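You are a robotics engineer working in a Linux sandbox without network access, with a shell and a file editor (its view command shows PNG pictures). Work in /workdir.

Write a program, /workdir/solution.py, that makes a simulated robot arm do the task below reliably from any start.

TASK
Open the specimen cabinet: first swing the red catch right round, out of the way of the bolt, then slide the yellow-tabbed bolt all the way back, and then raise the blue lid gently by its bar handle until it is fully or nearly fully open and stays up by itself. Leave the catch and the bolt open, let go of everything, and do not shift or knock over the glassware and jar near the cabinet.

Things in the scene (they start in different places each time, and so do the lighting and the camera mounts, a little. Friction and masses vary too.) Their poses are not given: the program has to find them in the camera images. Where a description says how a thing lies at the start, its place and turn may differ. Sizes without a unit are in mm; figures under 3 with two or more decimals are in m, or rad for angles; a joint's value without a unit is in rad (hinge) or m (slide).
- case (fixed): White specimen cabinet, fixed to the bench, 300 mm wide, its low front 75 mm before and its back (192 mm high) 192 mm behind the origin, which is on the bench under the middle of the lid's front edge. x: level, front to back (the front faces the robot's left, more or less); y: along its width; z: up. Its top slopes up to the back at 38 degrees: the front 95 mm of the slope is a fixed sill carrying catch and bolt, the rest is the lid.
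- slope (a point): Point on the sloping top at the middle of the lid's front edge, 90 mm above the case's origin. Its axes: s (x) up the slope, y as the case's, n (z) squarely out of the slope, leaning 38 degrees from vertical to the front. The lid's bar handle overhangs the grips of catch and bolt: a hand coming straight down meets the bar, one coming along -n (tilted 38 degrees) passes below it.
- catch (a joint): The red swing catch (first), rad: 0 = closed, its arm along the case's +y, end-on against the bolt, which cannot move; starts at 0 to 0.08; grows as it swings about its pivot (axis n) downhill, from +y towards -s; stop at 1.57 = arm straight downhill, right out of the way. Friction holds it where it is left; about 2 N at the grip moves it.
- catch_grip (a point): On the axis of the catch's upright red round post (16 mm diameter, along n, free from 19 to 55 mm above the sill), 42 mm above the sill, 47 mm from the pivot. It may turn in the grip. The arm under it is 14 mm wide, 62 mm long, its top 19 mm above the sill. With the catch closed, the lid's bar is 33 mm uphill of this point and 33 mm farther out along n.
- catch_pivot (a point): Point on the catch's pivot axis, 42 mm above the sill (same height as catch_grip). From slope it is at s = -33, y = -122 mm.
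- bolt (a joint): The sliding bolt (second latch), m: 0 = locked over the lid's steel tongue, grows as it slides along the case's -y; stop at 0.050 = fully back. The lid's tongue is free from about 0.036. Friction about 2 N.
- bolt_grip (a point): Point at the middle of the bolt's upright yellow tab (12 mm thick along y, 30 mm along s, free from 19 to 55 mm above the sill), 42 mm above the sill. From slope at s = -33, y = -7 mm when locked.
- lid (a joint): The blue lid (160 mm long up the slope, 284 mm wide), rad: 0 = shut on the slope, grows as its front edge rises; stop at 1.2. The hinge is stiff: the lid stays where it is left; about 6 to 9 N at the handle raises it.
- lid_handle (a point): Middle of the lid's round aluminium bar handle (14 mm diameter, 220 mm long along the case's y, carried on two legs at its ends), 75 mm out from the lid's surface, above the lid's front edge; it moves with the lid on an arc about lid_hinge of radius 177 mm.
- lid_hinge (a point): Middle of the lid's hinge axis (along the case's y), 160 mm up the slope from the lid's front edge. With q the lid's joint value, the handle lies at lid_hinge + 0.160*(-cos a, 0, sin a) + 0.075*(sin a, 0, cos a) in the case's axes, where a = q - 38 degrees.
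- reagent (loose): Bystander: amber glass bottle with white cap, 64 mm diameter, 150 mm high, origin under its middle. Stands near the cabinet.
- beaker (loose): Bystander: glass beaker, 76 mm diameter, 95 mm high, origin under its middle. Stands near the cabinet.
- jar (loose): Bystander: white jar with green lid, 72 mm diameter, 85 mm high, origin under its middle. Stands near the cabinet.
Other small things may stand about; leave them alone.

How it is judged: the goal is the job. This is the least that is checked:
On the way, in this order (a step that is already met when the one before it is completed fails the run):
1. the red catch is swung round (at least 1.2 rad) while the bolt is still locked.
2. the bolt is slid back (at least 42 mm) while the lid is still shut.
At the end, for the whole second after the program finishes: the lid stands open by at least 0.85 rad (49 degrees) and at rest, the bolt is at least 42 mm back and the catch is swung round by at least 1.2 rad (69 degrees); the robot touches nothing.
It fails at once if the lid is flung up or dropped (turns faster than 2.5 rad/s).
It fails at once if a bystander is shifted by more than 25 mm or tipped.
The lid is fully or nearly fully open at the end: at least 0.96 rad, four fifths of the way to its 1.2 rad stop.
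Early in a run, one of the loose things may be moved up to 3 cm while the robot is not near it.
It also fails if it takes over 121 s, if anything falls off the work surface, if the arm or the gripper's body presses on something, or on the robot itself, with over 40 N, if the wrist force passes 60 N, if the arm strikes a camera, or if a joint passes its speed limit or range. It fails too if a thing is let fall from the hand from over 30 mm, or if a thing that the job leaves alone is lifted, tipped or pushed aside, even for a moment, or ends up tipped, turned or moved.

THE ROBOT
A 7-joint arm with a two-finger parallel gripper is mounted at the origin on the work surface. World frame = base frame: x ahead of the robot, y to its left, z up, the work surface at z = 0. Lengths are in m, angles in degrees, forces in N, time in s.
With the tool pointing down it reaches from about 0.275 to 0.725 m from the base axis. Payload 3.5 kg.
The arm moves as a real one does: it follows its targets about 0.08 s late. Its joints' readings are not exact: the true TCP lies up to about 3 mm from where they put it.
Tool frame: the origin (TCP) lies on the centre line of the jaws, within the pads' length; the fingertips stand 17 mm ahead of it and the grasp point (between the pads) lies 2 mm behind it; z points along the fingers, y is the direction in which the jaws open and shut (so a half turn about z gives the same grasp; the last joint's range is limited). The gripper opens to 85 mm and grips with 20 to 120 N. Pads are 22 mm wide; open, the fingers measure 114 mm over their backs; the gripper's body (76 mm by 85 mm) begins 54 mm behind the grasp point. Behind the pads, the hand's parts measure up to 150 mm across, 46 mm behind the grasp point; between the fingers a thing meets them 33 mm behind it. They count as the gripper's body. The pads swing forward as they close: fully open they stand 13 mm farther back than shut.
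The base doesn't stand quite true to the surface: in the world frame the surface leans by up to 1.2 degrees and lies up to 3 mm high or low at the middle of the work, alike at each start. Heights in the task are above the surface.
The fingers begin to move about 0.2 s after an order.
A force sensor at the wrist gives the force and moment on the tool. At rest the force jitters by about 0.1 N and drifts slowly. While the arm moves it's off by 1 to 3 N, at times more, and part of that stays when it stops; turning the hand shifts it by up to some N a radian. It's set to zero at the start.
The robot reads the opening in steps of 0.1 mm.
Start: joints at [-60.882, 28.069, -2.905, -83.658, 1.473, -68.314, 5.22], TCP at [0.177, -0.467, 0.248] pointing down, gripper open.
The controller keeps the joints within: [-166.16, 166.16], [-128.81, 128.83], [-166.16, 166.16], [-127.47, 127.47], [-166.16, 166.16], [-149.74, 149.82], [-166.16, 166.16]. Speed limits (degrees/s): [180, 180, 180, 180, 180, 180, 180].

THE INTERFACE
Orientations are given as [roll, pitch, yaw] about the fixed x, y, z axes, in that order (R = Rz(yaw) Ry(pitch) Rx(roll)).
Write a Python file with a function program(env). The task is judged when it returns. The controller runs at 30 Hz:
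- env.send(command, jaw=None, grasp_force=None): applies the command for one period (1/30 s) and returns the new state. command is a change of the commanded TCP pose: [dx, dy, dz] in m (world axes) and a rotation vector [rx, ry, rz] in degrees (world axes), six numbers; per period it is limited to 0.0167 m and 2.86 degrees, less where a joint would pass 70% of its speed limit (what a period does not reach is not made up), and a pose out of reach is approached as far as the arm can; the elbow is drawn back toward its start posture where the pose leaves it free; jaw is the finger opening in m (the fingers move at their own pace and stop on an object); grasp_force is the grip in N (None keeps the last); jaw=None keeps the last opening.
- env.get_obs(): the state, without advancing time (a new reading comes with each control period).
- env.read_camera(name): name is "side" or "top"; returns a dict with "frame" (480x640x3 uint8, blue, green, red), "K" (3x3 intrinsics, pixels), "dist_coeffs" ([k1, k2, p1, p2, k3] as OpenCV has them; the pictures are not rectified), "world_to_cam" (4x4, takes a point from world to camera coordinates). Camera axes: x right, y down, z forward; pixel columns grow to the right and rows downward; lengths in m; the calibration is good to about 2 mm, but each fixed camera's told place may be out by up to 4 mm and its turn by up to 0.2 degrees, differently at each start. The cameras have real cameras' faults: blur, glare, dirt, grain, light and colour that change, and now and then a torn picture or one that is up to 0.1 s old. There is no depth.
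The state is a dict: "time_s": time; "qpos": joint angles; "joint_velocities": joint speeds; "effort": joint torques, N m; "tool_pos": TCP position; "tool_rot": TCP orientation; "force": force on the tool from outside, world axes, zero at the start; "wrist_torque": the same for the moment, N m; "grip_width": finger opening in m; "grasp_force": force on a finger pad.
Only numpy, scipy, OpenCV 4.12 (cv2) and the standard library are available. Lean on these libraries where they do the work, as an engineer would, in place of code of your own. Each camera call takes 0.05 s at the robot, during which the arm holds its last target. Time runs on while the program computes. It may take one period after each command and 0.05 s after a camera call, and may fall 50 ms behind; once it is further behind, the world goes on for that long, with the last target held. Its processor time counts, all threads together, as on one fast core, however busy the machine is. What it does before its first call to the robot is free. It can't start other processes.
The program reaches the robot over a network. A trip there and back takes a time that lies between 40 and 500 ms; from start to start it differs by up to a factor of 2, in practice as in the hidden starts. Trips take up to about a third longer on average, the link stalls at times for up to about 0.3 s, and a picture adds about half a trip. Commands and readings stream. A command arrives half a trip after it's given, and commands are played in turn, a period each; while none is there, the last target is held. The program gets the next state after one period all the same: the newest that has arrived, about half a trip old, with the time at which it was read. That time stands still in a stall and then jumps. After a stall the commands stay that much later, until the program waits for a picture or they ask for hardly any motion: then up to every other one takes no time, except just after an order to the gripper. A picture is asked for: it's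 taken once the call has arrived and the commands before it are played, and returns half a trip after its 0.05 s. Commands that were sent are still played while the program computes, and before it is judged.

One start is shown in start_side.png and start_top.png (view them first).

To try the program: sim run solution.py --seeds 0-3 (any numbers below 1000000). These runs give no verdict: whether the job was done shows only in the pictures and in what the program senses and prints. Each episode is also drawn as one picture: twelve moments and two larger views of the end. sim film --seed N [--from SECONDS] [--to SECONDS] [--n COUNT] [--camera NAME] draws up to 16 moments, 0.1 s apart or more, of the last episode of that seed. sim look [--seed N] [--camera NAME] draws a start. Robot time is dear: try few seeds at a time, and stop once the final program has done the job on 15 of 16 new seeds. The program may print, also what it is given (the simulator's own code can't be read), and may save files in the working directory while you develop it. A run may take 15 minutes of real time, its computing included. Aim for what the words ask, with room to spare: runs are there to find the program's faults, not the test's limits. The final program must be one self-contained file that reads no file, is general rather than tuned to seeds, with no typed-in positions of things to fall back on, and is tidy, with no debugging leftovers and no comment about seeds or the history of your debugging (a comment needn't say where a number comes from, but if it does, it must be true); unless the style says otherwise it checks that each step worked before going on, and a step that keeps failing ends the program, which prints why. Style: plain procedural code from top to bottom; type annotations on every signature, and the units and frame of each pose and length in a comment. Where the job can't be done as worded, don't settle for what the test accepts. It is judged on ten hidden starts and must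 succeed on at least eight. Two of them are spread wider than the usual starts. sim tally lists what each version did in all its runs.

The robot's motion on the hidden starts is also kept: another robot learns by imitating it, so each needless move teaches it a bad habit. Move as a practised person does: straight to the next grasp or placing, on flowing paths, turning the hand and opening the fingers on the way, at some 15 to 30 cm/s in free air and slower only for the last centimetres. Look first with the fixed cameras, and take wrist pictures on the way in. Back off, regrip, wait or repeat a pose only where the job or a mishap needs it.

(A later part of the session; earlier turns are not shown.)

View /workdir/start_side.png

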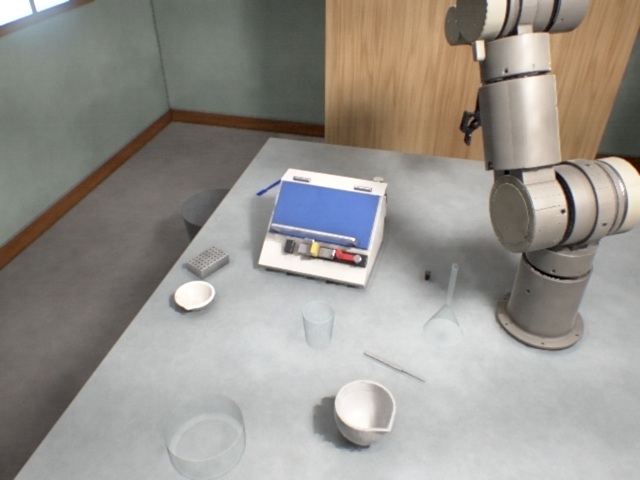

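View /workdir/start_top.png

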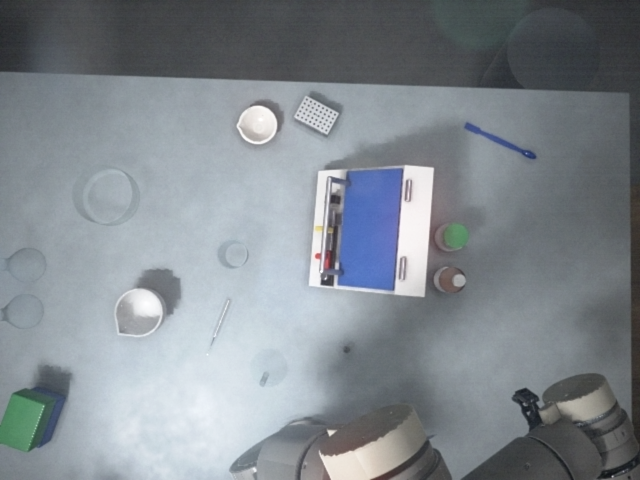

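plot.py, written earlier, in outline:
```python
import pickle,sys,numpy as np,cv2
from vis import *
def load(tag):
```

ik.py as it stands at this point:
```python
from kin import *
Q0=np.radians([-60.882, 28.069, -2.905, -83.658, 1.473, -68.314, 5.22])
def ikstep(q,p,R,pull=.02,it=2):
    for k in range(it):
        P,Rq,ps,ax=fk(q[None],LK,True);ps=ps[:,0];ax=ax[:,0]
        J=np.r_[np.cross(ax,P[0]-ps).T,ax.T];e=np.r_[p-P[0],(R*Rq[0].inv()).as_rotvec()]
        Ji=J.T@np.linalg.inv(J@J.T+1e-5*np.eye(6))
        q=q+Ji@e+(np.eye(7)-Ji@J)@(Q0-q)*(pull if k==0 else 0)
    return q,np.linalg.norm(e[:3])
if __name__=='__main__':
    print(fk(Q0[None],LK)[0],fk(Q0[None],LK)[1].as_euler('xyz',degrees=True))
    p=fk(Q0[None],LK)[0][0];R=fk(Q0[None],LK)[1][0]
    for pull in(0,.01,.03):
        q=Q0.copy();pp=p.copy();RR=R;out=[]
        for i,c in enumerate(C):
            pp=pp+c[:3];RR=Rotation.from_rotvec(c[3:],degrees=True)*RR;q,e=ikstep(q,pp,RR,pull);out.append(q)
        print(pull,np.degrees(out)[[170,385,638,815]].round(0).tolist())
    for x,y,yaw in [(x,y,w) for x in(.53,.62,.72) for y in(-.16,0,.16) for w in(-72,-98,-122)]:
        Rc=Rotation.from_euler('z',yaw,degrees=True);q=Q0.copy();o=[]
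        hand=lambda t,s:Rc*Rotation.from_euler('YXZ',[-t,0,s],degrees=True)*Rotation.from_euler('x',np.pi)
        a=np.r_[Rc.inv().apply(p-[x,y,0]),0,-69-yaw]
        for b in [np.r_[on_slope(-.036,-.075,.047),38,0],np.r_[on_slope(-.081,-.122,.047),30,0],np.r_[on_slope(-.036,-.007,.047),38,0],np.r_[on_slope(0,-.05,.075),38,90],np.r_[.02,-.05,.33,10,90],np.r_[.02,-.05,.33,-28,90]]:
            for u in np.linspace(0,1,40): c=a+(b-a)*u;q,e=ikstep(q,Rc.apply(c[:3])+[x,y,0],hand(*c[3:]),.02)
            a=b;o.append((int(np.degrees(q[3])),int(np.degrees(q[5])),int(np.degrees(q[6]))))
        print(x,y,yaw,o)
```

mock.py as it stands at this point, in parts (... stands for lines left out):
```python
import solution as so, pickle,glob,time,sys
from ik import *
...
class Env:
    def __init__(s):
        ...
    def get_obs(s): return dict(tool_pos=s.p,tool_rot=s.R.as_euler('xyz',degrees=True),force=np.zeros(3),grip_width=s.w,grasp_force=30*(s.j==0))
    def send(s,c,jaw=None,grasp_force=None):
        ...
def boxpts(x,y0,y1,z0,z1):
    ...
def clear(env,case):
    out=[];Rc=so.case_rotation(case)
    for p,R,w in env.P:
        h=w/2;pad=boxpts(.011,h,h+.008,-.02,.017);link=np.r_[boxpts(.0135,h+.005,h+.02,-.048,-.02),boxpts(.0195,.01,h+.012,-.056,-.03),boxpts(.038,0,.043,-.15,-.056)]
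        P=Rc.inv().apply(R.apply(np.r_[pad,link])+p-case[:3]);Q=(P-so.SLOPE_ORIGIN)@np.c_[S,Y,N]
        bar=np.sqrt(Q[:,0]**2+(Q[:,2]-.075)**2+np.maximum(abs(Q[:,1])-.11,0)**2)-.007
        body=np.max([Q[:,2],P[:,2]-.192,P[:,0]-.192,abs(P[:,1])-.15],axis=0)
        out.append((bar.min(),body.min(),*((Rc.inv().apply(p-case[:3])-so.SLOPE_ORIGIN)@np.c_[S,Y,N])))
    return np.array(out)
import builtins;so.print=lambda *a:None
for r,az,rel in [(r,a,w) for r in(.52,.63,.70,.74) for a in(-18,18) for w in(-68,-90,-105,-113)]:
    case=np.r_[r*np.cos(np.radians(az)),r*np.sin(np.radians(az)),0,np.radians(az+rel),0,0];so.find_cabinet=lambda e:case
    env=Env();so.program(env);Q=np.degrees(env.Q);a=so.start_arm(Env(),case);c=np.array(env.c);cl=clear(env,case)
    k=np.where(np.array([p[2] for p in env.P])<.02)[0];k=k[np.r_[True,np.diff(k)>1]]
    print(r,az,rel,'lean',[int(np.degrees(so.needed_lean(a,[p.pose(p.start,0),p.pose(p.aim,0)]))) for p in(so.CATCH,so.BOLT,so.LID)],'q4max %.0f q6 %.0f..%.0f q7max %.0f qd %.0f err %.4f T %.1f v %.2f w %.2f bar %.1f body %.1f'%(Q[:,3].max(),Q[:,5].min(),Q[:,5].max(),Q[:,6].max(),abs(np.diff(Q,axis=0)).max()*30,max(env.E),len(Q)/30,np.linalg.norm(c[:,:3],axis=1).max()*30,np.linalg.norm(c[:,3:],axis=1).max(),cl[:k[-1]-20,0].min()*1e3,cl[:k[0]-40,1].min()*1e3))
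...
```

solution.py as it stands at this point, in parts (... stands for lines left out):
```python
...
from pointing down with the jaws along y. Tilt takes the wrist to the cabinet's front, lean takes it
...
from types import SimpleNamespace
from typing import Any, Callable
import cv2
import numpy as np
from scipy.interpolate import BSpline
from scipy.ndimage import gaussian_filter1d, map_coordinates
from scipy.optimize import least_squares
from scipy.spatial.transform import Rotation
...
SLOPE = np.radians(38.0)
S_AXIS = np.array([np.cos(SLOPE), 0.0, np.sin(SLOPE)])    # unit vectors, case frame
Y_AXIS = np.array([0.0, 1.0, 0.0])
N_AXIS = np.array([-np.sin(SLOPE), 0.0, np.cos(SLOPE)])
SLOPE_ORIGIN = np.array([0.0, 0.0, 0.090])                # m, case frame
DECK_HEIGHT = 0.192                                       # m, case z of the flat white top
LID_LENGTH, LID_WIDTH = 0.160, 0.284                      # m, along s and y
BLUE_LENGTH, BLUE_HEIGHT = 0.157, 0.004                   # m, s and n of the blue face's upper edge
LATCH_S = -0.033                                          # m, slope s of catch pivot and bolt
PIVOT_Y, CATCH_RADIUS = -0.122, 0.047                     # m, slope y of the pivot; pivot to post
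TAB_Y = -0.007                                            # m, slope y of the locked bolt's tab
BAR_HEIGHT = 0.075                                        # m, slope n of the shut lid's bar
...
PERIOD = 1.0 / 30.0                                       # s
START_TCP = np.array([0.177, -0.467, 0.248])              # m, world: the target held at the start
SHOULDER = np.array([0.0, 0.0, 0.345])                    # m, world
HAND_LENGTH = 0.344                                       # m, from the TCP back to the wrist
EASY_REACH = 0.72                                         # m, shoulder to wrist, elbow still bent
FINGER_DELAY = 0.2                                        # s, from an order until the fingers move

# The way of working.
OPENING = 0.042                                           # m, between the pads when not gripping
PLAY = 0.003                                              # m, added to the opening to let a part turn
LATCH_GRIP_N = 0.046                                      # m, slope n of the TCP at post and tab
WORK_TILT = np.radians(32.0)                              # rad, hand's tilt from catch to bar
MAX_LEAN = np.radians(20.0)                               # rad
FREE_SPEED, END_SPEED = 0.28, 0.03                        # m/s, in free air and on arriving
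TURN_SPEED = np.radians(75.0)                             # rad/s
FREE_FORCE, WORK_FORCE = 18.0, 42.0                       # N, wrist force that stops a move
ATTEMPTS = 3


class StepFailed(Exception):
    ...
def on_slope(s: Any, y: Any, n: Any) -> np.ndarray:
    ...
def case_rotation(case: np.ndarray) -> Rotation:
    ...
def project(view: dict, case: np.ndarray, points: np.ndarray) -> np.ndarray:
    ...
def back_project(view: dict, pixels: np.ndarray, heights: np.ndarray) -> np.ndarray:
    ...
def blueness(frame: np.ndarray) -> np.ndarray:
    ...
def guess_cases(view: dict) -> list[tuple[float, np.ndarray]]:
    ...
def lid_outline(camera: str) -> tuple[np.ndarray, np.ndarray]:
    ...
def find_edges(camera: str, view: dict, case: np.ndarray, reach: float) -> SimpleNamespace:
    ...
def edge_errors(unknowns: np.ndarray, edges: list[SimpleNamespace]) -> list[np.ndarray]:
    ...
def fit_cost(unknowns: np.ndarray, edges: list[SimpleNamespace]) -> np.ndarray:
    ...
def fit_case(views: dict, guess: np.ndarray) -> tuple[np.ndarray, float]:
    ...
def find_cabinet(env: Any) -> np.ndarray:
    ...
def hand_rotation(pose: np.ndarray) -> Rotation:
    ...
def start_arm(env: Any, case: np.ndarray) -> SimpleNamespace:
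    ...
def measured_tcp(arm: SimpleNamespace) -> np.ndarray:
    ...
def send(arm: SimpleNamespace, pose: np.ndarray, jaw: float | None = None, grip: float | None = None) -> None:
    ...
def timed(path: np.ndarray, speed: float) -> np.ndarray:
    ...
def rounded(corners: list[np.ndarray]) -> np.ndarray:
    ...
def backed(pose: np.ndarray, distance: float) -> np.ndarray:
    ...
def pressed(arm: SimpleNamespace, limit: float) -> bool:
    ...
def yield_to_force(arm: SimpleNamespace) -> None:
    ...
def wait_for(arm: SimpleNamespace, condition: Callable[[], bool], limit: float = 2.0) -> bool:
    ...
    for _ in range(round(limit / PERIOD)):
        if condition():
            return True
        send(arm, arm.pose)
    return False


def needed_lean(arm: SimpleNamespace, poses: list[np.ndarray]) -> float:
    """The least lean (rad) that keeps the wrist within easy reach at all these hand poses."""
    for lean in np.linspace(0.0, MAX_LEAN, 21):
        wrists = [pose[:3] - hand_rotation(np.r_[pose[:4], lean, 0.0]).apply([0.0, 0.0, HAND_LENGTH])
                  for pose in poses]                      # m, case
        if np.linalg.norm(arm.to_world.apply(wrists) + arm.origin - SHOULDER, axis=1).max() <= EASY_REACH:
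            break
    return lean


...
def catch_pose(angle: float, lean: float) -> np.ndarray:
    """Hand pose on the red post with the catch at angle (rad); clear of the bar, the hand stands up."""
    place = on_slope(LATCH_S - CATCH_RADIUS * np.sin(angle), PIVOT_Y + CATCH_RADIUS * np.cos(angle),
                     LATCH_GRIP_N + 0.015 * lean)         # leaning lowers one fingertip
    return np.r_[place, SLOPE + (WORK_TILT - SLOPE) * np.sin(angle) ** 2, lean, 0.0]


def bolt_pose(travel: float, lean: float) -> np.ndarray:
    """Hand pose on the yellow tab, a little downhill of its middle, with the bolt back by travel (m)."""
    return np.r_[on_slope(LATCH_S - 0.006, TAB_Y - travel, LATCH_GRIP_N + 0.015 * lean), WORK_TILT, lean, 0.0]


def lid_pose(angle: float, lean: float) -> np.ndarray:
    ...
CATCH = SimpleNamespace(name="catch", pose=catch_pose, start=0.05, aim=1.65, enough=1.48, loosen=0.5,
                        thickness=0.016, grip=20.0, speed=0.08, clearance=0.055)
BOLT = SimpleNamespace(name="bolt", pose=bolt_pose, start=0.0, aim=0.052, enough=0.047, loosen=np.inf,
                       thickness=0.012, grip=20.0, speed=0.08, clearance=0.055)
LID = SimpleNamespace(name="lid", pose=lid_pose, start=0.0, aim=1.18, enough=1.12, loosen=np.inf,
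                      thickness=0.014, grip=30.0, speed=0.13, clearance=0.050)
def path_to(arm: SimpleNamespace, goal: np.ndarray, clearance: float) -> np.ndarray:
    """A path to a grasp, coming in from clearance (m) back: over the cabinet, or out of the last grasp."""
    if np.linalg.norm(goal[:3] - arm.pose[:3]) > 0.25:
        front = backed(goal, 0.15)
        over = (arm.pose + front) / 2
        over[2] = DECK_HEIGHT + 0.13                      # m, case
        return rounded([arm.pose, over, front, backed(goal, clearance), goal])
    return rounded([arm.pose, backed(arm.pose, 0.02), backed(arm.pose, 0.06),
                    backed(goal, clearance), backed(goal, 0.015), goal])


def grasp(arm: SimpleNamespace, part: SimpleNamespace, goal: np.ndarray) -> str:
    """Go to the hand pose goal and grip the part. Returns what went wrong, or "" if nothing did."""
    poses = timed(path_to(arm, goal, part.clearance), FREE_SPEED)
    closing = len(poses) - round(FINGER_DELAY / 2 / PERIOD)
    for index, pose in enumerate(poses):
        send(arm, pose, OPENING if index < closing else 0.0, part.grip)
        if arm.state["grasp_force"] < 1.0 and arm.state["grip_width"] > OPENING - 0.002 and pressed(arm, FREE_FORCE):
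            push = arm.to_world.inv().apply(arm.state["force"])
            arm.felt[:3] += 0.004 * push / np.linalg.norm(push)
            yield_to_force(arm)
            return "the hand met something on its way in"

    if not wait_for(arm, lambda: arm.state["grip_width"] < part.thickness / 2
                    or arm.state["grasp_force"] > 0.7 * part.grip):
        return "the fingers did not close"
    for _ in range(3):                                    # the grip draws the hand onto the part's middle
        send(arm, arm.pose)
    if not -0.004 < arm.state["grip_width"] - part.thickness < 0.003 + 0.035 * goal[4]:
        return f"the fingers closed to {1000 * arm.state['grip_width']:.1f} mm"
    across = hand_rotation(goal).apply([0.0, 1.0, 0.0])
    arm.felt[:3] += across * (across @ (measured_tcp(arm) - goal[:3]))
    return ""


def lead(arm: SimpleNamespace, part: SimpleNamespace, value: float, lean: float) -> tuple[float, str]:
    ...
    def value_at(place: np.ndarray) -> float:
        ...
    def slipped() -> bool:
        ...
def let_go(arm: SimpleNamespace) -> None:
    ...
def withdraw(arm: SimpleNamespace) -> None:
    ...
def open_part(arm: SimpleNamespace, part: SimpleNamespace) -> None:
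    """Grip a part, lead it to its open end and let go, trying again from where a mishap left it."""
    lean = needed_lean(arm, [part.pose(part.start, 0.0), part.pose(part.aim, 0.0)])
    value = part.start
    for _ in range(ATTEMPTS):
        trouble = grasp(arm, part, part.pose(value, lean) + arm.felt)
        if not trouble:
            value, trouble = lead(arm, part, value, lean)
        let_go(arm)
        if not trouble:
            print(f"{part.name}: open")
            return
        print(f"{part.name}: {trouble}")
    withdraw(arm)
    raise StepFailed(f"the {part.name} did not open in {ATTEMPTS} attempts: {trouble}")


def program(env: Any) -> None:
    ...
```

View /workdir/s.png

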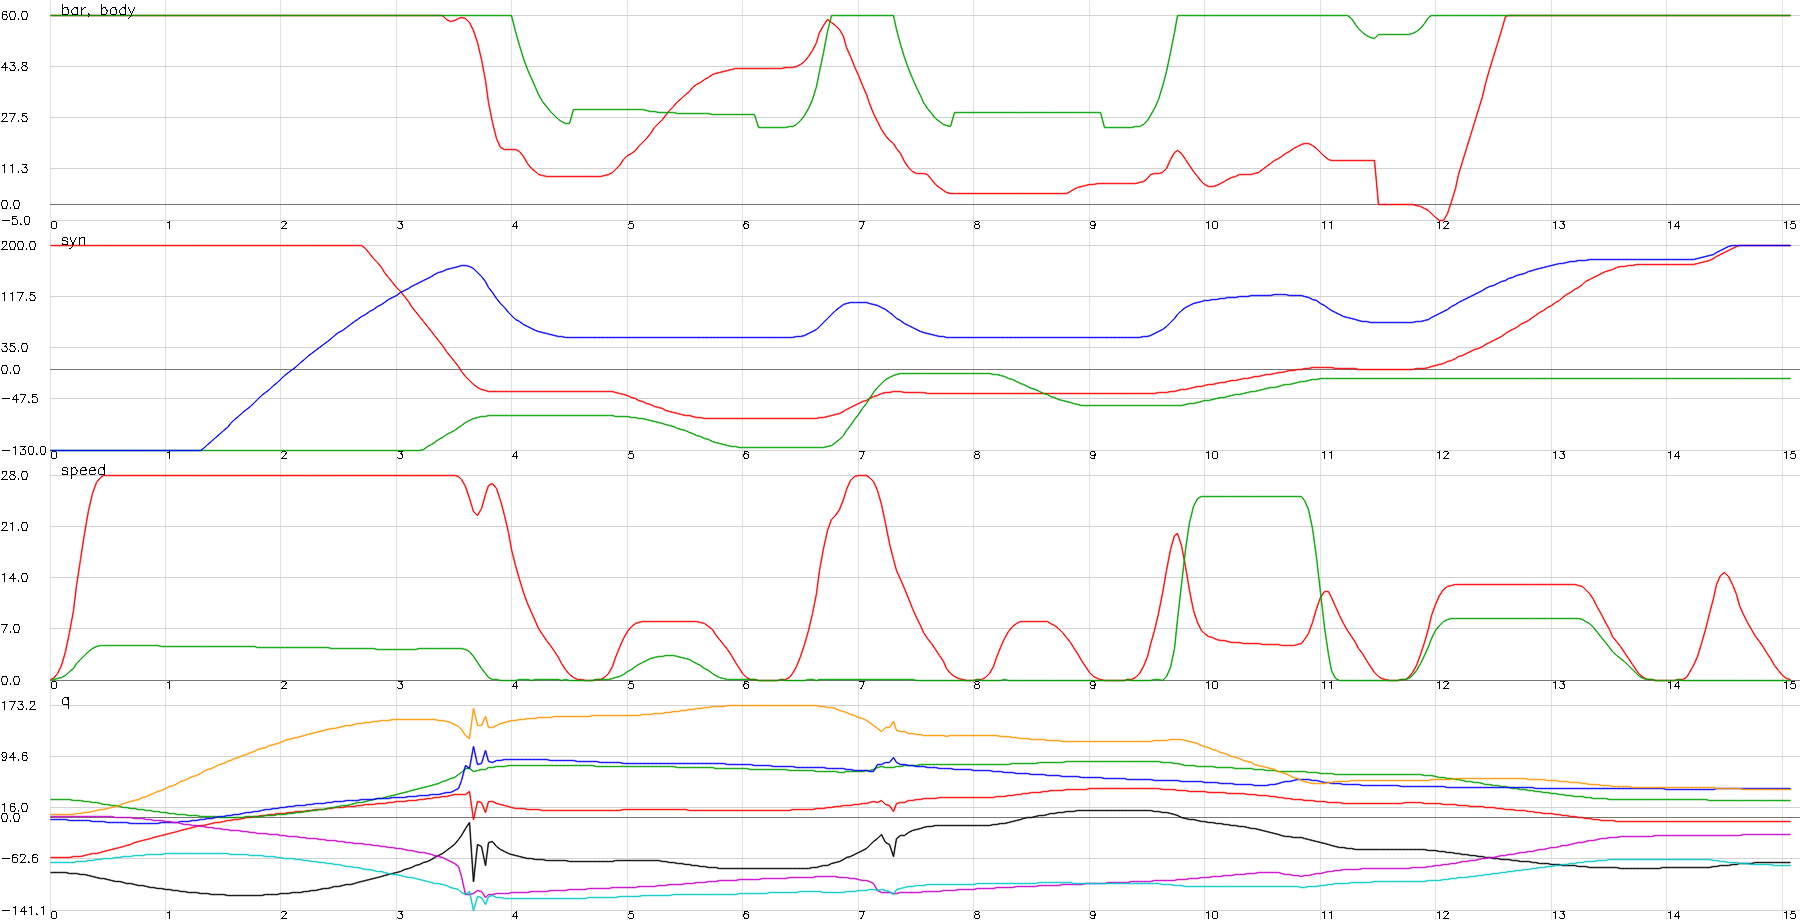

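```bash
cd /workdir; cat > ns.py <<'E'
from ik import *
Qr=np.radians(G('qpos'))[::6];t=G('time_s')[::6]
def jac(q):
    P,Rq,ps,ax=fk(q[None],LK,True);ps=ps[:,0];ax=ax[:,0];return np.r_[np.cross(ax,P[0]-ps).T,ax.T]
A=[];b=[]
for i in range(len(Qr)-1):
    q=(Qr[i]+Qr[i+1])/2;n=np.linalg.svd(jac(q))[2][-1];n*=np.sign(n[2])
    A.append(n*(Q0-q));b.append(n@(Qr[i+1]-Qr[i])/6)
    if i%6==0: print(round(t[i],1),n.round(2),'%.5f'%b[-1],np.degrees(q).round(0))
A=np.array(A);b=np.array(b);k=np.linalg.lstsq(A,b)[0];print(k,np.std(b),np.std(b-A@k))
for sel in([2],[0,2],[2,4],[0,1,2,3],[0,1,2,3,4,5],list(range(7))):
    a=A[:,sel].sum(1);k=a@b/(a@a);print(sel,k,np.std(b-k*a))
E
python3 ns.py
```

```text
1.2 [-0.44 -0.24  0.68 -0.27 -0.35  0.05  0.29] 0.00000 [-61.  28.  -3. -84.   2. -68.   5.]
2.4 [-0.45 -0.24  0.68 -0.27 -0.35  0.04  0.28] -0.00030 [-53.  25.  -4. -86.   1. -65.  14.]
3.6 [-0.48 -0.25  0.67 -0.25 -0.35 -0.02  0.28] -0.00145 [-14.  21.  -9. -93. -13. -57.  59.]
4.8 [-0.41 -0.27  0.66 -0.25 -0.38 -0.13  0.31] -0.00196 [ 36.  35. -10. -89. -28. -71. 121.]
6.0 [-0.33 -0.27  0.55 -0.24 -0.53 -0.15  0.39] -0.00156 [ 36.  51. -14. -92. -32. -55. 132.]
7.2 [-0.31 -0.27  0.51 -0.23 -0.57 -0.14  0.42] -0.00131 [ 36.  55. -16. -93. -31. -50. 131.]
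8.4 [-0.3  -0.27  0.5  -0.23 -0.57 -0.14  0.42] -0.00094 [ 36.  55. -17. -93. -30. -50. 130.]
9.6 [-0.29 -0.27  0.48 -0.23 -0.59 -0.12  0.44] -0.00072 [ 40.  57. -18. -94. -28. -48. 133.]
10.8 [-0.28 -0.27  0.45 -0.22 -0.6  -0.11  0.47] -0.00050 [ 44.  57. -20. -98. -27. -44. 135.]
12.0 [-0.28 -0.27  0.45 -0.22 -0.6  -0.11  0.47] -0.00050 [ 44.  57. -20. -99. -26. -45. 135.]
13.2 [-0.29 -0.27  0.57 -0.25 -0.55 -0.12  0.38] 0.00012 [ 36.  56. -15. -80. -27. -61. 125.]
14.4 [-0.27 -0.26  0.55 -0.25 -0.58 -0.12  0.38] -0.00001 [ 31.  60. -15. -78. -29. -57. 125.]
15.6 [-0.27 -0.26  0.55 -0.25 -0.58 -0.12  0.38] -0.00002 [ 31.  60. -15. -78. -29. -58. 124.]
16.8 [-0.28 -0.27  0.51 -0.23 -0.59 -0.12  0.42] -0.00009 [ 36.  58. -18. -87. -28. -51. 127.]
18.0 [-0.28 -0.27  0.51 -0.23 -0.59 -0.12  0.42] -0.00019 [ 36.  57. -18. -88. -28. -51. 127.]
19.2 [-0.3  -0.28  0.57 -0.24 -0.53 -0.12  0.38] 0.00028 [ 38.  53. -17. -83. -26. -62. 125.]
20.4 [-0.36 -0.25  0.61 -0.25 -0.47 -0.16  0.34] -0.00251 [ 32.  47.  -8. -86. -34. -65.  82.]
21.6 [-0.39 -0.24  0.63 -0.26 -0.44 -0.18  0.32] -0.00417 [ 28.  45.  -4. -87. -38. -65.  39.]
22.8 [-0.35 -0.25  0.58 -0.25 -0.51 -0.17  0.36] -0.00275 [ 29.  50.  -9. -88. -36. -58.  38.]
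24.0 [-0.33 -0.26  0.57 -0.24 -0.53 -0.16  0.37] -0.00187 [ 30.  51. -12. -87. -34. -57.  37.]
25.2 [-0.34 -0.26  0.6  -0.25 -0.5  -0.12  0.36] -0.00137 [ 28.  45. -11. -85. -28. -60.  28.]
26.4 [-0.38 -0.25  0.66 -0.27 -0.43 -0.05  0.31] -0.00072 [ 17.  35.  -6. -77. -18. -70.  11.]
27.6 [-0.38 -0.24  0.7  -0.29 -0.39  0.    0.27] 0.00006 [  4.  32.  -1. -66. -10. -80.  -2.]
28.8 [-0.38 -0.24  0.7  -0.29 -0.39  0.01  0.26] 0.00008 [  2.  32.  -0. -64.  -9. -81.  -4.]
30.0 [-0.38 -0.24  0.71 -0.29 -0.38  0.01  0.26] 0.00013 [  2.  32.   1. -62. -10. -85.  -4.]
[ 0.      0.0189  0.015   0.0159  0.017   0.0142 -0.0001] 0.0010746314234207546 0.00012417071117659344
[2] -0.00675509581976465 0.0011747334374277378
[0, 2] -0.0016551108670621803 0.0010125628928818414
[2, 4] 0.006072980382068543 0.0009148900106986135
[0, 1, 2, 3] -0.0013604952996719296 0.0010600483662954942
[0, 1, 2, 3, 4, 5] -0.001939291261489236 0.0011008831229404282
[0, 1, 2, 3, 4, 5, 6] 0.00011312237880168694 0.0010830785816312637
```

```bash
cd /workdir; sed -i 's/@(Q0-q)\*(pull/@((Q0-q)*[0,1,1,1,1,1,0])*(pull/' ik.py; sed -i 's/s.R,.004)/s.R,.0167)/' mock.py
python3 - <<'E'
s=open('solution.py').read()
a=s.index("    if np.linalg.norm(goal[:3] - arm.pose[:3]) > 0.25:");b=s.index("def grasp(")
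s=s[:a]+'''    if np.linalg.norm(goal[:3] - arm.pose[:3]) > 0.25:
        front = backed(goal, 0.125)
        over = (arm.pose + front) / 2
        over[2] = DECK_HEIGHT + 0.12                      # m, case
        corners = [over, front, backed(goal, clearance)]
    else:
        corners = [backed(arm.pose, 0.02), backed(arm.pose, 0.06), backed(goal, clearance), backed(goal, 0.015)]
    for corner in corners:
        corner[4] = max(corner[4], needed_lean(arm, [corner], MAX_LEAN_IN_AIR))
    return rounded([arm.pose, *corners, goal])


'''+s[b:]
s=s.replace('''poses: list[np.ndarray]) -> float:
    """The least lean (rad) that keeps the wrist within easy reach at all these hand poses."""
    for lean in np.linspace(0.0, MAX_LEAN, 21):''','''poses: list[np.ndarray], most: float) -> float:
    """The least lean (rad), up to most, that keeps the wrist within easy reach at all these hand poses."""
    for lean in np.linspace(0.0, most, 16):''')
s=s.replace("part.pose(part.aim, 0.0)])","part.pose(part.aim, 0.0)], MAX_LEAN)")
s=s.replace("MAX_LEAN = np.radians(20.0)                               # rad","MAX_LEAN, MAX_LEAN_IN_AIR = np.radians([20.0, 30.0])      # rad, at a grasp and on the way")
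open('solution.py','w').write(s)
E
sed -i 's/p.pose(p.aim,0)\])/p.pose(p.aim,0)],so.MAX_LEAN)/' mock.py; python3 mock.py | tail -32
```

```text
0.52 -18 -68 lean [0, 0, 0] q4max -57 q6 -99..-26 q7max 150 qd 104 err 0.0002 T 13.4 v 0.28 w 2.50 bar 7.8 body 67.7
0.52 -18 -90 lean [0, 0, 0] q4max -64 q6 -94..-51 q7max 145 qd 92 err 0.0002 T 13.6 v 0.28 w 2.50 bar 7.8 body 59.6
0.52 -18 -105 lean [0, 0, 0] q4max -68 q6 -90..-63 q7max 151 qd 88 err 0.0002 T 13.7 v 0.28 w 2.50 bar 7.8 body 62.4
0.52 -18 -113 lean [0, 0, 0] q4max -58 q6 -97..-65 q7max 155 qd 87 err 0.0002 T 13.7 v 0.28 w 2.50 bar 7.8 body 62.0
0.52 18 -68 lean [0, 0, 0] q4max -58 q6 -99..-38 q7max 171 qd 88 err 0.0003 T 14.1 v 0.28 w 2.50 bar 7.8 body 114.7
0.52 18 -90 lean [0, 0, 0] q4max -64 q6 -94..-54 q7max 161 qd 88 err 0.0002 T 14.3 v 0.28 w 2.50 bar 7.8 body 64.9
0.52 18 -105 lean [0, 0, 0] q4max -68 q6 -93..-56 q7max 160 qd 89 err 0.0002 T 14.4 v 0.28 w 2.50 bar 7.8 body 58.9
0.52 18 -113 lean [0, 0, 0] q4max -63 q6 -99..-57 q7max 161 qd 88 err 0.0002 T 14.5 v 0.28 w 2.50 bar 7.8 body 55.9
0.63 -18 -68 lean [0, 0, 2] q4max -29 q6 -112..-33 q7max 130 qd 85 err 0.0001 T 13.5 v 0.28 w 2.50 bar 7.7 body 91.8
0.63 -18 -90 lean [0, 0, 0] q4max -36 q6 -107..-61 q7max 136 qd 80 err 0.0002 T 13.7 v 0.28 w 2.50 bar 7.8 body 65.8
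0.63 -18 -105 lean [0, 1, 0] q4max -41 q6 -100..-64 q7max 145 qd 80 err 0.0003 T 13.8 v 0.28 w 2.50 bar 7.4 body 63.9
0.63 -18 -113 lean [1, 8, 5] q4max -41 q6 -97..-65 q7max 150 qd 80 err 0.0003 T 13.8 v 0.28 w 2.50 bar 6.4 body 64.8
0.63 18 -68 lean [0, 0, 2] q4max -29 q6 -112..-40 q7max 149 qd 77 err 0.0002 T 14.4 v 0.28 w 2.50 bar 7.7 body 129.1
0.63 18 -90 lean [0, 0, 0] q4max -36 q6 -107..-54 q7max 146 qd 82 err 0.0002 T 14.5 v 0.28 w 2.50 bar 7.8 body 75.6
0.63 18 -105 lean [0, 1, 0] q4max -43 q6 -100..-56 q7max 149 qd 81 err 0.0003 T 14.7 v 0.28 w 2.50 bar 7.4 body 58.8
0.63 18 -113 lean [1, 8, 5] q4max -44 q6 -98..-57 q7max 155 qd 81 err 0.0004 T 14.7 v 0.28 w 2.50 bar 6.4 body 52.8
0.7 -18 -68 lean [0, 0, 14] q4max -29 q6 -100..-32 q7max 121 qd 74 err 0.0002 T 13.6 v 0.28 w 2.50 bar 6.7 body 109.3
0.7 -18 -90 lean [0, 4, 8] q4max -27 q6 -103..-62 q7max 132 qd 75 err 0.0002 T 13.8 v 0.28 w 2.50 bar 6.9 body 67.4
0.7 -18 -105 lean [6, 14, 13] q4max -40 q6 -89..-63 q7max 143 qd 77 err 0.0003 T 13.9 v 0.28 w 2.50 bar 5.8 body 65.3
0.7 -18 -113 lean [16, 20, 20] q4max -37 q6 -86..-60 q7max 152 qd 79 err 0.0003 T 14.0 v 0.28 w 2.50 bar 3.3 body 62.7
0.7 18 -68 lean [0, 0, 14] q4max -30 q6 -100..-33 q7max 137 qd 74 err 0.0002 T 14.5 v 0.28 w 2.50 bar 6.7 body 136.9
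0.7 18 -90 lean [0, 4, 8] q4max -27 q6 -103..-54 q7max 137 qd 77 err 0.0003 T 14.7 v 0.28 w 2.50 bar 6.9 body 84.3
0.7 18 -105 lean [6, 14, 13] q4max -43 q6 -92..-55 q7max 149 qd 79 err 0.0003 T 14.8 v 0.28 w 2.50 bar 5.8 body 60.8
0.7 18 -113 lean [16, 20, 20] q4max -39 q6 -90..-53 q7max 157 qd 83 err 0.0003 T 14.9 v 0.28 w 2.50 bar 3.3 body 48.6
0.74 -18 -68 lean [0, 0, 20] q4max -27 q6 -97..-24 q7max 117 qd 69 err 0.0003 T 13.7 v 0.28 w 2.50 bar 6.3 body 117.1
0.74 -18 -90 lean [0, 9, 14] q4max -29 q6 -95..-62 q7max 129 qd 73 err 0.0002 T 13.9 v 0.28 w 2.50 bar 6.1 body 69.4
0.74 -18 -105 lean [14, 20, 20] q4max -37 q6 -82..-60 q7max 145 qd 75 err 0.0002 T 14.0 v 0.28 w 2.50 bar 3.3 body 63.7
0.74 -18 -113 lean [20, 20, 20] q4max -14 q6 -97..-61 q7max 151 qd 308 err 0.0084 T 14.0 v 0.28 w 2.50 bar 3.3 body 61.8
0.74 18 -68 lean [0, 0, 20] q4max -27 q6 -97..-24 q7max 130 qd 71 err 0.0003 T 14.7 v 0.28 w 2.50 bar 6.3 body 140.9
0.74 18 -90 lean [0, 9, 14] q4max -29 q6 -95..-54 q7max 136 qd 74 err 0.0003 T 14.8 v 0.28 w 2.50 bar 6.1 body 88.2
0.74 18 -105 lean [14, 20, 20] q4max -39 q6 -85..-52 q7max 150 qd 79 err 0.0003 T 14.9 v 0.28 w 2.50 bar 3.3 body 62.0
0.74 18 -113 lean [20, 20, 20] q4max -16 q6 -97..-52 q7max 154 qd 265 err 0.0052 T 15.0 v 0.28 w 2.50 bar 3.3 body 49.9
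```

```bash
cd /workdir; sed -i 's/0.015 \* lean/0.020 * lean/; s/WORK_TILT = np.radians(32.0)/WORK_TILT = np.radians(34.0)/' solution.py
python3 - <<'E'
s=open('logwrap.txt').read()
s=s.replace("    finally:\n","    finally:\n        p.read_camera('side');p.read_camera('top')\n")
open('logwrap.txt','w').write(s)
E
cat solution.py logwrap.txt > dev.py; sim run dev.py --seeds 2-4
```

```text
seed 2: ran (19.1 s)
  peaks (forces smoothed over 0.04 s; joint_speed as a share of its limit): {'wrist_N': 32.58, 'joint_speed': 0.43}
  printed:
    catch: open
    bolt: open
    lid: open
    tag 42969237
seed 3: ran (20.9 s)
  peaks (forces smoothed over 0.04 s; joint_speed as a share of its limit): {'wrist_N': 20.48, 'joint_speed': 0.47}
  printed:
    catch: open
    bolt: open
    lid: open
    tag 05793318
seed 4: ran (20.56 s, 0.08 s of it while the program computed)
  peaks (forces smoothed over 0.04 s; joint_speed as a share of its limit): {'wrist_N': 21.65, 'joint_speed': 0.43}
  printed:
    catch: open
    bolt: open
    lid: open
    tag 19651723
seed 2 drawn, picture: /workdir/pics/film_12_2.png
seed 3 drawn, picture: /workdir/pics/film_12_3.png
seed 4 drawn, picture: /workdir/pics/film_12_4.png
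3 run
```

```bash
cd /workdir; cat > ana.py <<'E'
from plot import *
import solution as so
def info(tag):
    d,C,G=load(tag);v=dict(d['pics'][-4:-2]);g=min([x for c in v.values() for x in so.guess_cases(c)],key=lambda s:s[0])[1];case,sh=so.fit_case(v,g)
    Rc=so.case_rotation(case);B=np.c_[S,Y,N]
    return d,C,G,case,sh,(Rc.inv().apply(G('tool_pos')-case[:3])-so.SLOPE_ORIGIN)@B*1e3,Rc.inv().apply(G('force'))@B
if __name__=='__main__':
  ims=[]
  for tag in sys.argv[1:]:
    d,C,G,case,sh,p,F=info(tag);t=G('time_s')
    ims+=[panel(t,np.clip(p,-130,130),tag+' pos s y n',H=260),panel(t,np.c_[F,G('grip_width').clip(0,.043)*500],'force s y n, width/2',H=260),panel(t,G('qpos'),'q',H=120)]
  cv2.imwrite('s.png',cv2.vconcat(ims))
E
python3 ana.py 42969237 05793318 19651723
cat > fin.py <<'E'
from ana import *
ims=[];np.set_printoptions(precision=1,suppress=True,linewidth=220)
for tag in sys.argv[1:]:
    d,C,G,case,sh,p,F=info(tag);c=d['pics'][-2][1];t=G('time_s')
    m=so.project(c,case,np.array([[0,0,.18]]))[0].astype(int)-[90,100];z=480/180
    im=cv2.resize(c['frame'][m[1]:m[1]+180,m[0]:m[0]+180],(480,480),interpolation=cv2.INTER_CUBIC);im=np.clip(im*(220/np.percentile(im,95)),0,255).astype(np.uint8)
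    def dot(P,col):
        for q in so.project(c,case,np.array(P)): cv2.circle(im,tuple(((q-m+.5)*z-.5).round().astype(int)),2,col,-1)
    dot([on_slope(-.08,-.122,.055),on_slope(-.033,-.057,.055)]+[so.lid_pose(1.2,0)[:3]+[0,.015+y,0] for y in(-.11,.11)],(0,255,0))
    dot([so.catch_pose(1.2,0)[:3]+.009*N]+[so.lid_pose(.96,0)[:3]+[0,.015+y,0] for y in(-.11,.11)],(255,0,255))
    ims.append(im)
    w=G('grip_width');g=G('grasp_force');on=np.where((g[1:]>10)&(g[:-1]<=10))[0];op=np.where((w[1:]>.026)&(w[:-1]<=.026))[0];cl=np.where((w[1:]<.026)&(w[:-1]>=.026))[0]
    Fn=np.linalg.norm(F,axis=1);free=np.ones(len(w),bool)
    for a,b in zip(cl,op): free[a:b+1]=False
    print(tag,'r %.3f az %.0f rel %.0f share %.2f'%(np.hypot(*case[:2]),np.degrees(np.arctan2(case[1],case[0])),np.degrees(case[3]-np.arctan2(case[1],case[0])),sh),'grips',*[p[k+6] for k in cl],'ends',*[p[k-4] for k in op],'Fmax',np.array([Fn[a:b].max() for a,b in zip(cl,op)]),'free %.1f q7 %.0f q4 %.0f'%(Fn[free].max(),G('qpos')[:,6].max(),G('qpos')[:,3].max()))
while len(ims)%4: ims.append(ims[0]*0)
cv2.imwrite('t.png',cv2.vconcat([cv2.hconcat(ims[i:i+4]) for i in range(0,len(ims),4)]))
E
python3 fin.py 42969237 05793318 19651723
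```

View /workdir/s.png

View /workdir/t.png

```text
42969237 r 0.701 az 2 rel -105 share 1.00 grips [-35.9 -80.9  47.9] [-38.6 -14.8  49.9] [  6.6 -22.4  73.4] ends [ -80.  -129.7   48. ] [-38.6 -65.7  50.2] [174.8 -22.  175.3] Fmax [36.9 23.6 23.4] free 5.4 q7 146 q4 -44
05793318 r 0.612 az -6 rel -76 share 0.76 grips [-34.6 -77.6  45.9] [-37.5 -10.1  45.2] [  2.1 -17.8  75.1] ends [ -80.3 -126.4   46.8] [-37.7 -60.2  45.3] [167.4 -18.2 178.1] Fmax [30.3 21.7 16.6] free 4.2 q7 138 q4 -43
19651723 r 0.694 az -9 rel -105 share 0.68 grips [-35.2 -74.7  48.6] [-39.3  -7.7  51.4] [  4.1 -15.   74.8] ends [ -80.5 -122.7   47. ] [-39.4 -58.2  51.2] [169.6 -15.9 180. ] Fmax [24.2 18.3 21.5] free 5.8 q7 144 q4 -40
```

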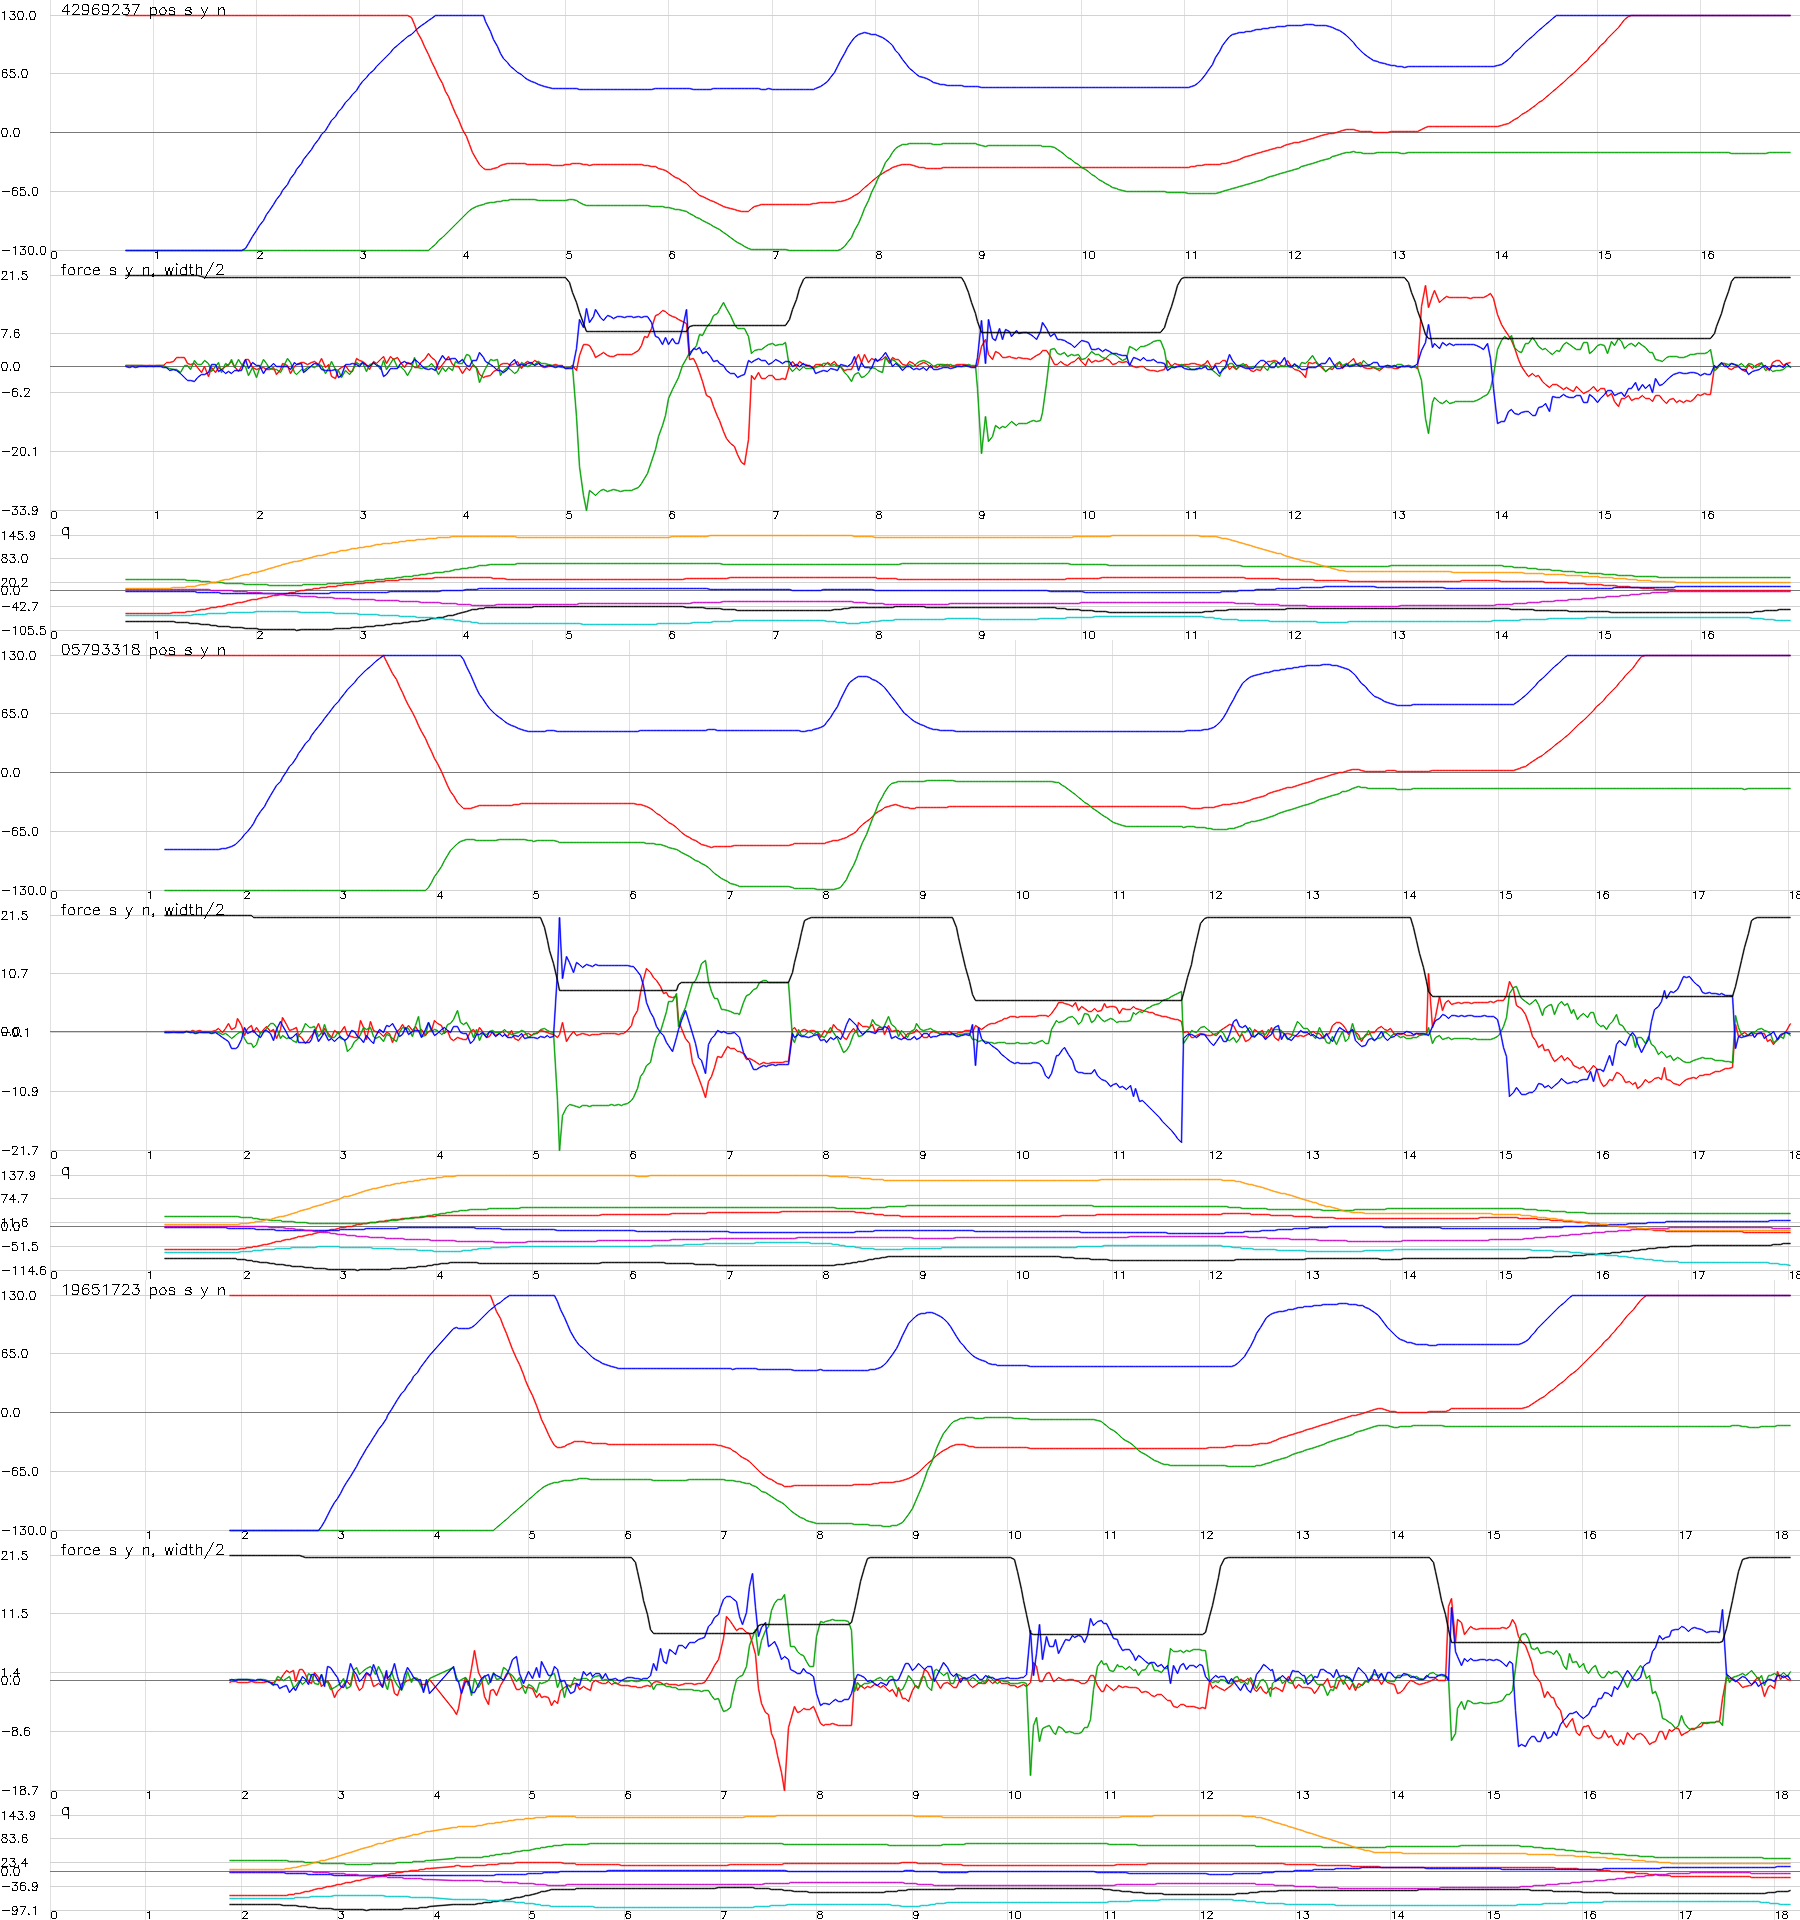

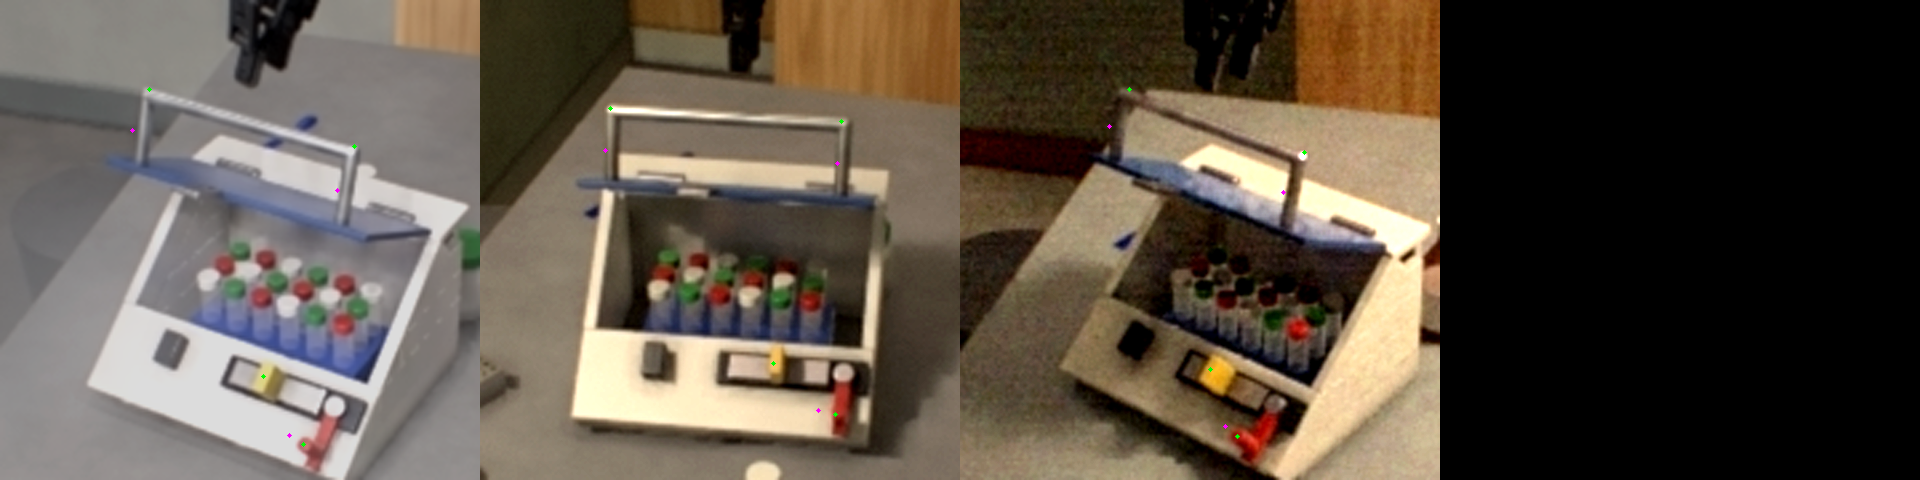

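```bash
cd /workdir; cat > b.py <<'E'
from ana import *
from ik import fk,LK,Q0
np.set_printoptions(precision=2,suppress=True,linewidth=200)
for tag in sys.argv[1:]:
    d,C,G,case,sh,p,F=info(tag);Rc=so.case_rotation(case);B=np.c_[S,Y,N]
    dq=np.radians(d['o0']['qpos'])-Q0;print(tag,np.degrees(dq))
    print(((G('tool_pos')[[0,3,6,9,12]]-so.START_TCP)*1e3).round(1).tolist())
    w=G('grip_width');cl=np.where((w[1:]<.026)&(w[:-1]>=.026))[0];cmd=so.START_TCP+np.cumsum(C[:,:3],0)
    for k in cl:
        q=np.radians(G('qpos')[k])[None]
        print(' pred bias',Rc.inv().apply(fk(q,LK)[0]-fk(q-dq,LK)[0])@B*1e3,'meas-cmd before',Rc.inv().apply(G('tool_pos')[k-3]-cmd[k])@B*1e3,'after',Rc.inv().apply(G('tool_pos')[k+6]-cmd[k])@B*1e3,F[k+6],G('grip_width')[k+6])
    print((G('grip_width')[cl[0]-4:cl[0]+12]*1e3).round(1),G('grasp_force')[cl[0]-4:cl[0]+12],(p[cl[0]-4:cl[0]+12,1]).round(1))
E
python3 b.py 42969237 05793318 19651723; sim film --seed 2 --from 5.2 --to 7.4 --n 12 --camera top
```

```text
42969237 [ 0.01  0.    0.11 -0.37  0.06  0.   -0.  ]
[[0.3, 2.6, -1.9], [0.3, 2.6, -1.9], [0.3, 2.6, -1.9], [0.3, 2.6, -1.9], [0.5, 2.7, -1.7]]
 pred bias [[-0.94 -2.42 -2.03]] meas-cmd before [-0.42  0.17  0.43] after [-0.51 -5.88 -0.39] [  1.99 -30.47  13.48] 0.016422
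 pred bias [[-1.1  -2.52 -2.53]] meas-cmd before [0.13 0.41 0.7 ] after [ 0.39 -1.92 -1.  ] [  1.64 -16.55   6.62] 0.015946000000000002
 pred bias [[-1.38 -2.4  -2.13]] meas-cmd before [ 1.24  0.21 -1.07] after [ 6.61  0.51 -0.31] [15.05 -8.49  4.22] 0.012971
[42.  42.  39.6 34.9 30.  25.2 20.2 16.4 16.4 16.4 16.4 16.4 16.4 16.4 16.4 16.4] [ 0.    0.    0.    0.    5.97 12.22 15.01 24.23 23.43 23.82 24.18 23.71 23.49 23.68 23.67 23.55] [-75.1 -74.9 -74.6 -74.4 -75.2 -77.  -79.2 -80.9 -81.  -81.  -80.9 -81.  -81.  -81.  -81.  -81. ]
05793318 [ 0.01  0.    0.11 -0.37  0.06  0.   -0.  ]
[[0.3, 2.6, -1.9], [0.3, 2.6, -1.9], [0.3, 2.6, -1.9], [0.3, 2.6, -1.9], [0.3, 2.6, -1.9]]
 pred bias [[-1.05 -3.48 -1.41]] meas-cmd before [ 0.92 -0.41 -0.45] after [ 0.73 -2.55 -0.15] [ -0.77 -13.26  12.78] 0.015232
 pred bias [[-1.44 -3.38 -1.62]] meas-cmd before [1.07 0.4  0.13] after [ 1.46 -0.54 -0.83] [ 0.43 -1.52 -1.16] 0.011543000000000001
 pred bias [[-1.73 -3.06 -1.44]] meas-cmd before [ 0.81 -0.45 -0.45] after [2.06 0.3  0.07] [ 6.54 -0.64  2.45] 0.012971
[42.  42.  38.4 33.7 30.  25.  18.8 15.2 15.2 15.2 15.2 15.2 15.2 15.2 15.2 15.2] [ 0.    0.    0.    0.    0.    0.    6.97 20.73 23.83 24.3  24.22 23.98 24.14 24.17 24.12 24.13] [-75.8 -75.5 -75.1 -74.9 -74.8 -74.7 -76.1 -77.5 -77.6 -77.6 -77.6 -77.6 -77.6 -77.6 -77.6 -77.6]
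19651723 [ 0.01  0.    0.11 -0.37  0.06  0.   -0.  ]
[[0.3, 2.6, -1.9], [0.3, 2.6, -1.9], [0.3, 2.6, -1.9], [0.3, 2.6, -1.9], [0.3, 2.6, -1.9]]
 pred bias [[-0.83 -2.41 -2.12]] meas-cmd before [0.14 0.56 0.76] after [0.12 0.34 0.76] [-0.6  -0.7   3.36] 0.016184
 pred bias [[-1.13 -2.47 -2.49]] meas-cmd before [-0.13  0.49  0.81] after [-0.32 -1.05  0.2 ] [-0.2  -8.11  3.68] 0.015946000000000002
 pred bias [[-1.44 -2.33 -2.06]] meas-cmd before [ 1.5   0.93 -0.27] after [4.1  0.48 0.  ] [10.02 -3.57  2.54] 0.012971
[42.  40.6 37.2 31.2 27.5 22.5 17.5 16.2 16.2 16.2 16.2 16.2 16.2 16.2 16.2 16.2] [ 0.    0.    0.    0.    0.    0.    2.2  22.71 22.41 23.25 22.78 22.67 23.17 23.1  22.92 23.19] [-74.5 -74.5 -74.5 -74.6 -74.6 -74.5 -74.6 -74.7 -74.8 -74.7 -74.7 -74.7 -74.7 -74.7 -74.7 -74.7]
picture: /workdir/pics/part_0_2.png
```

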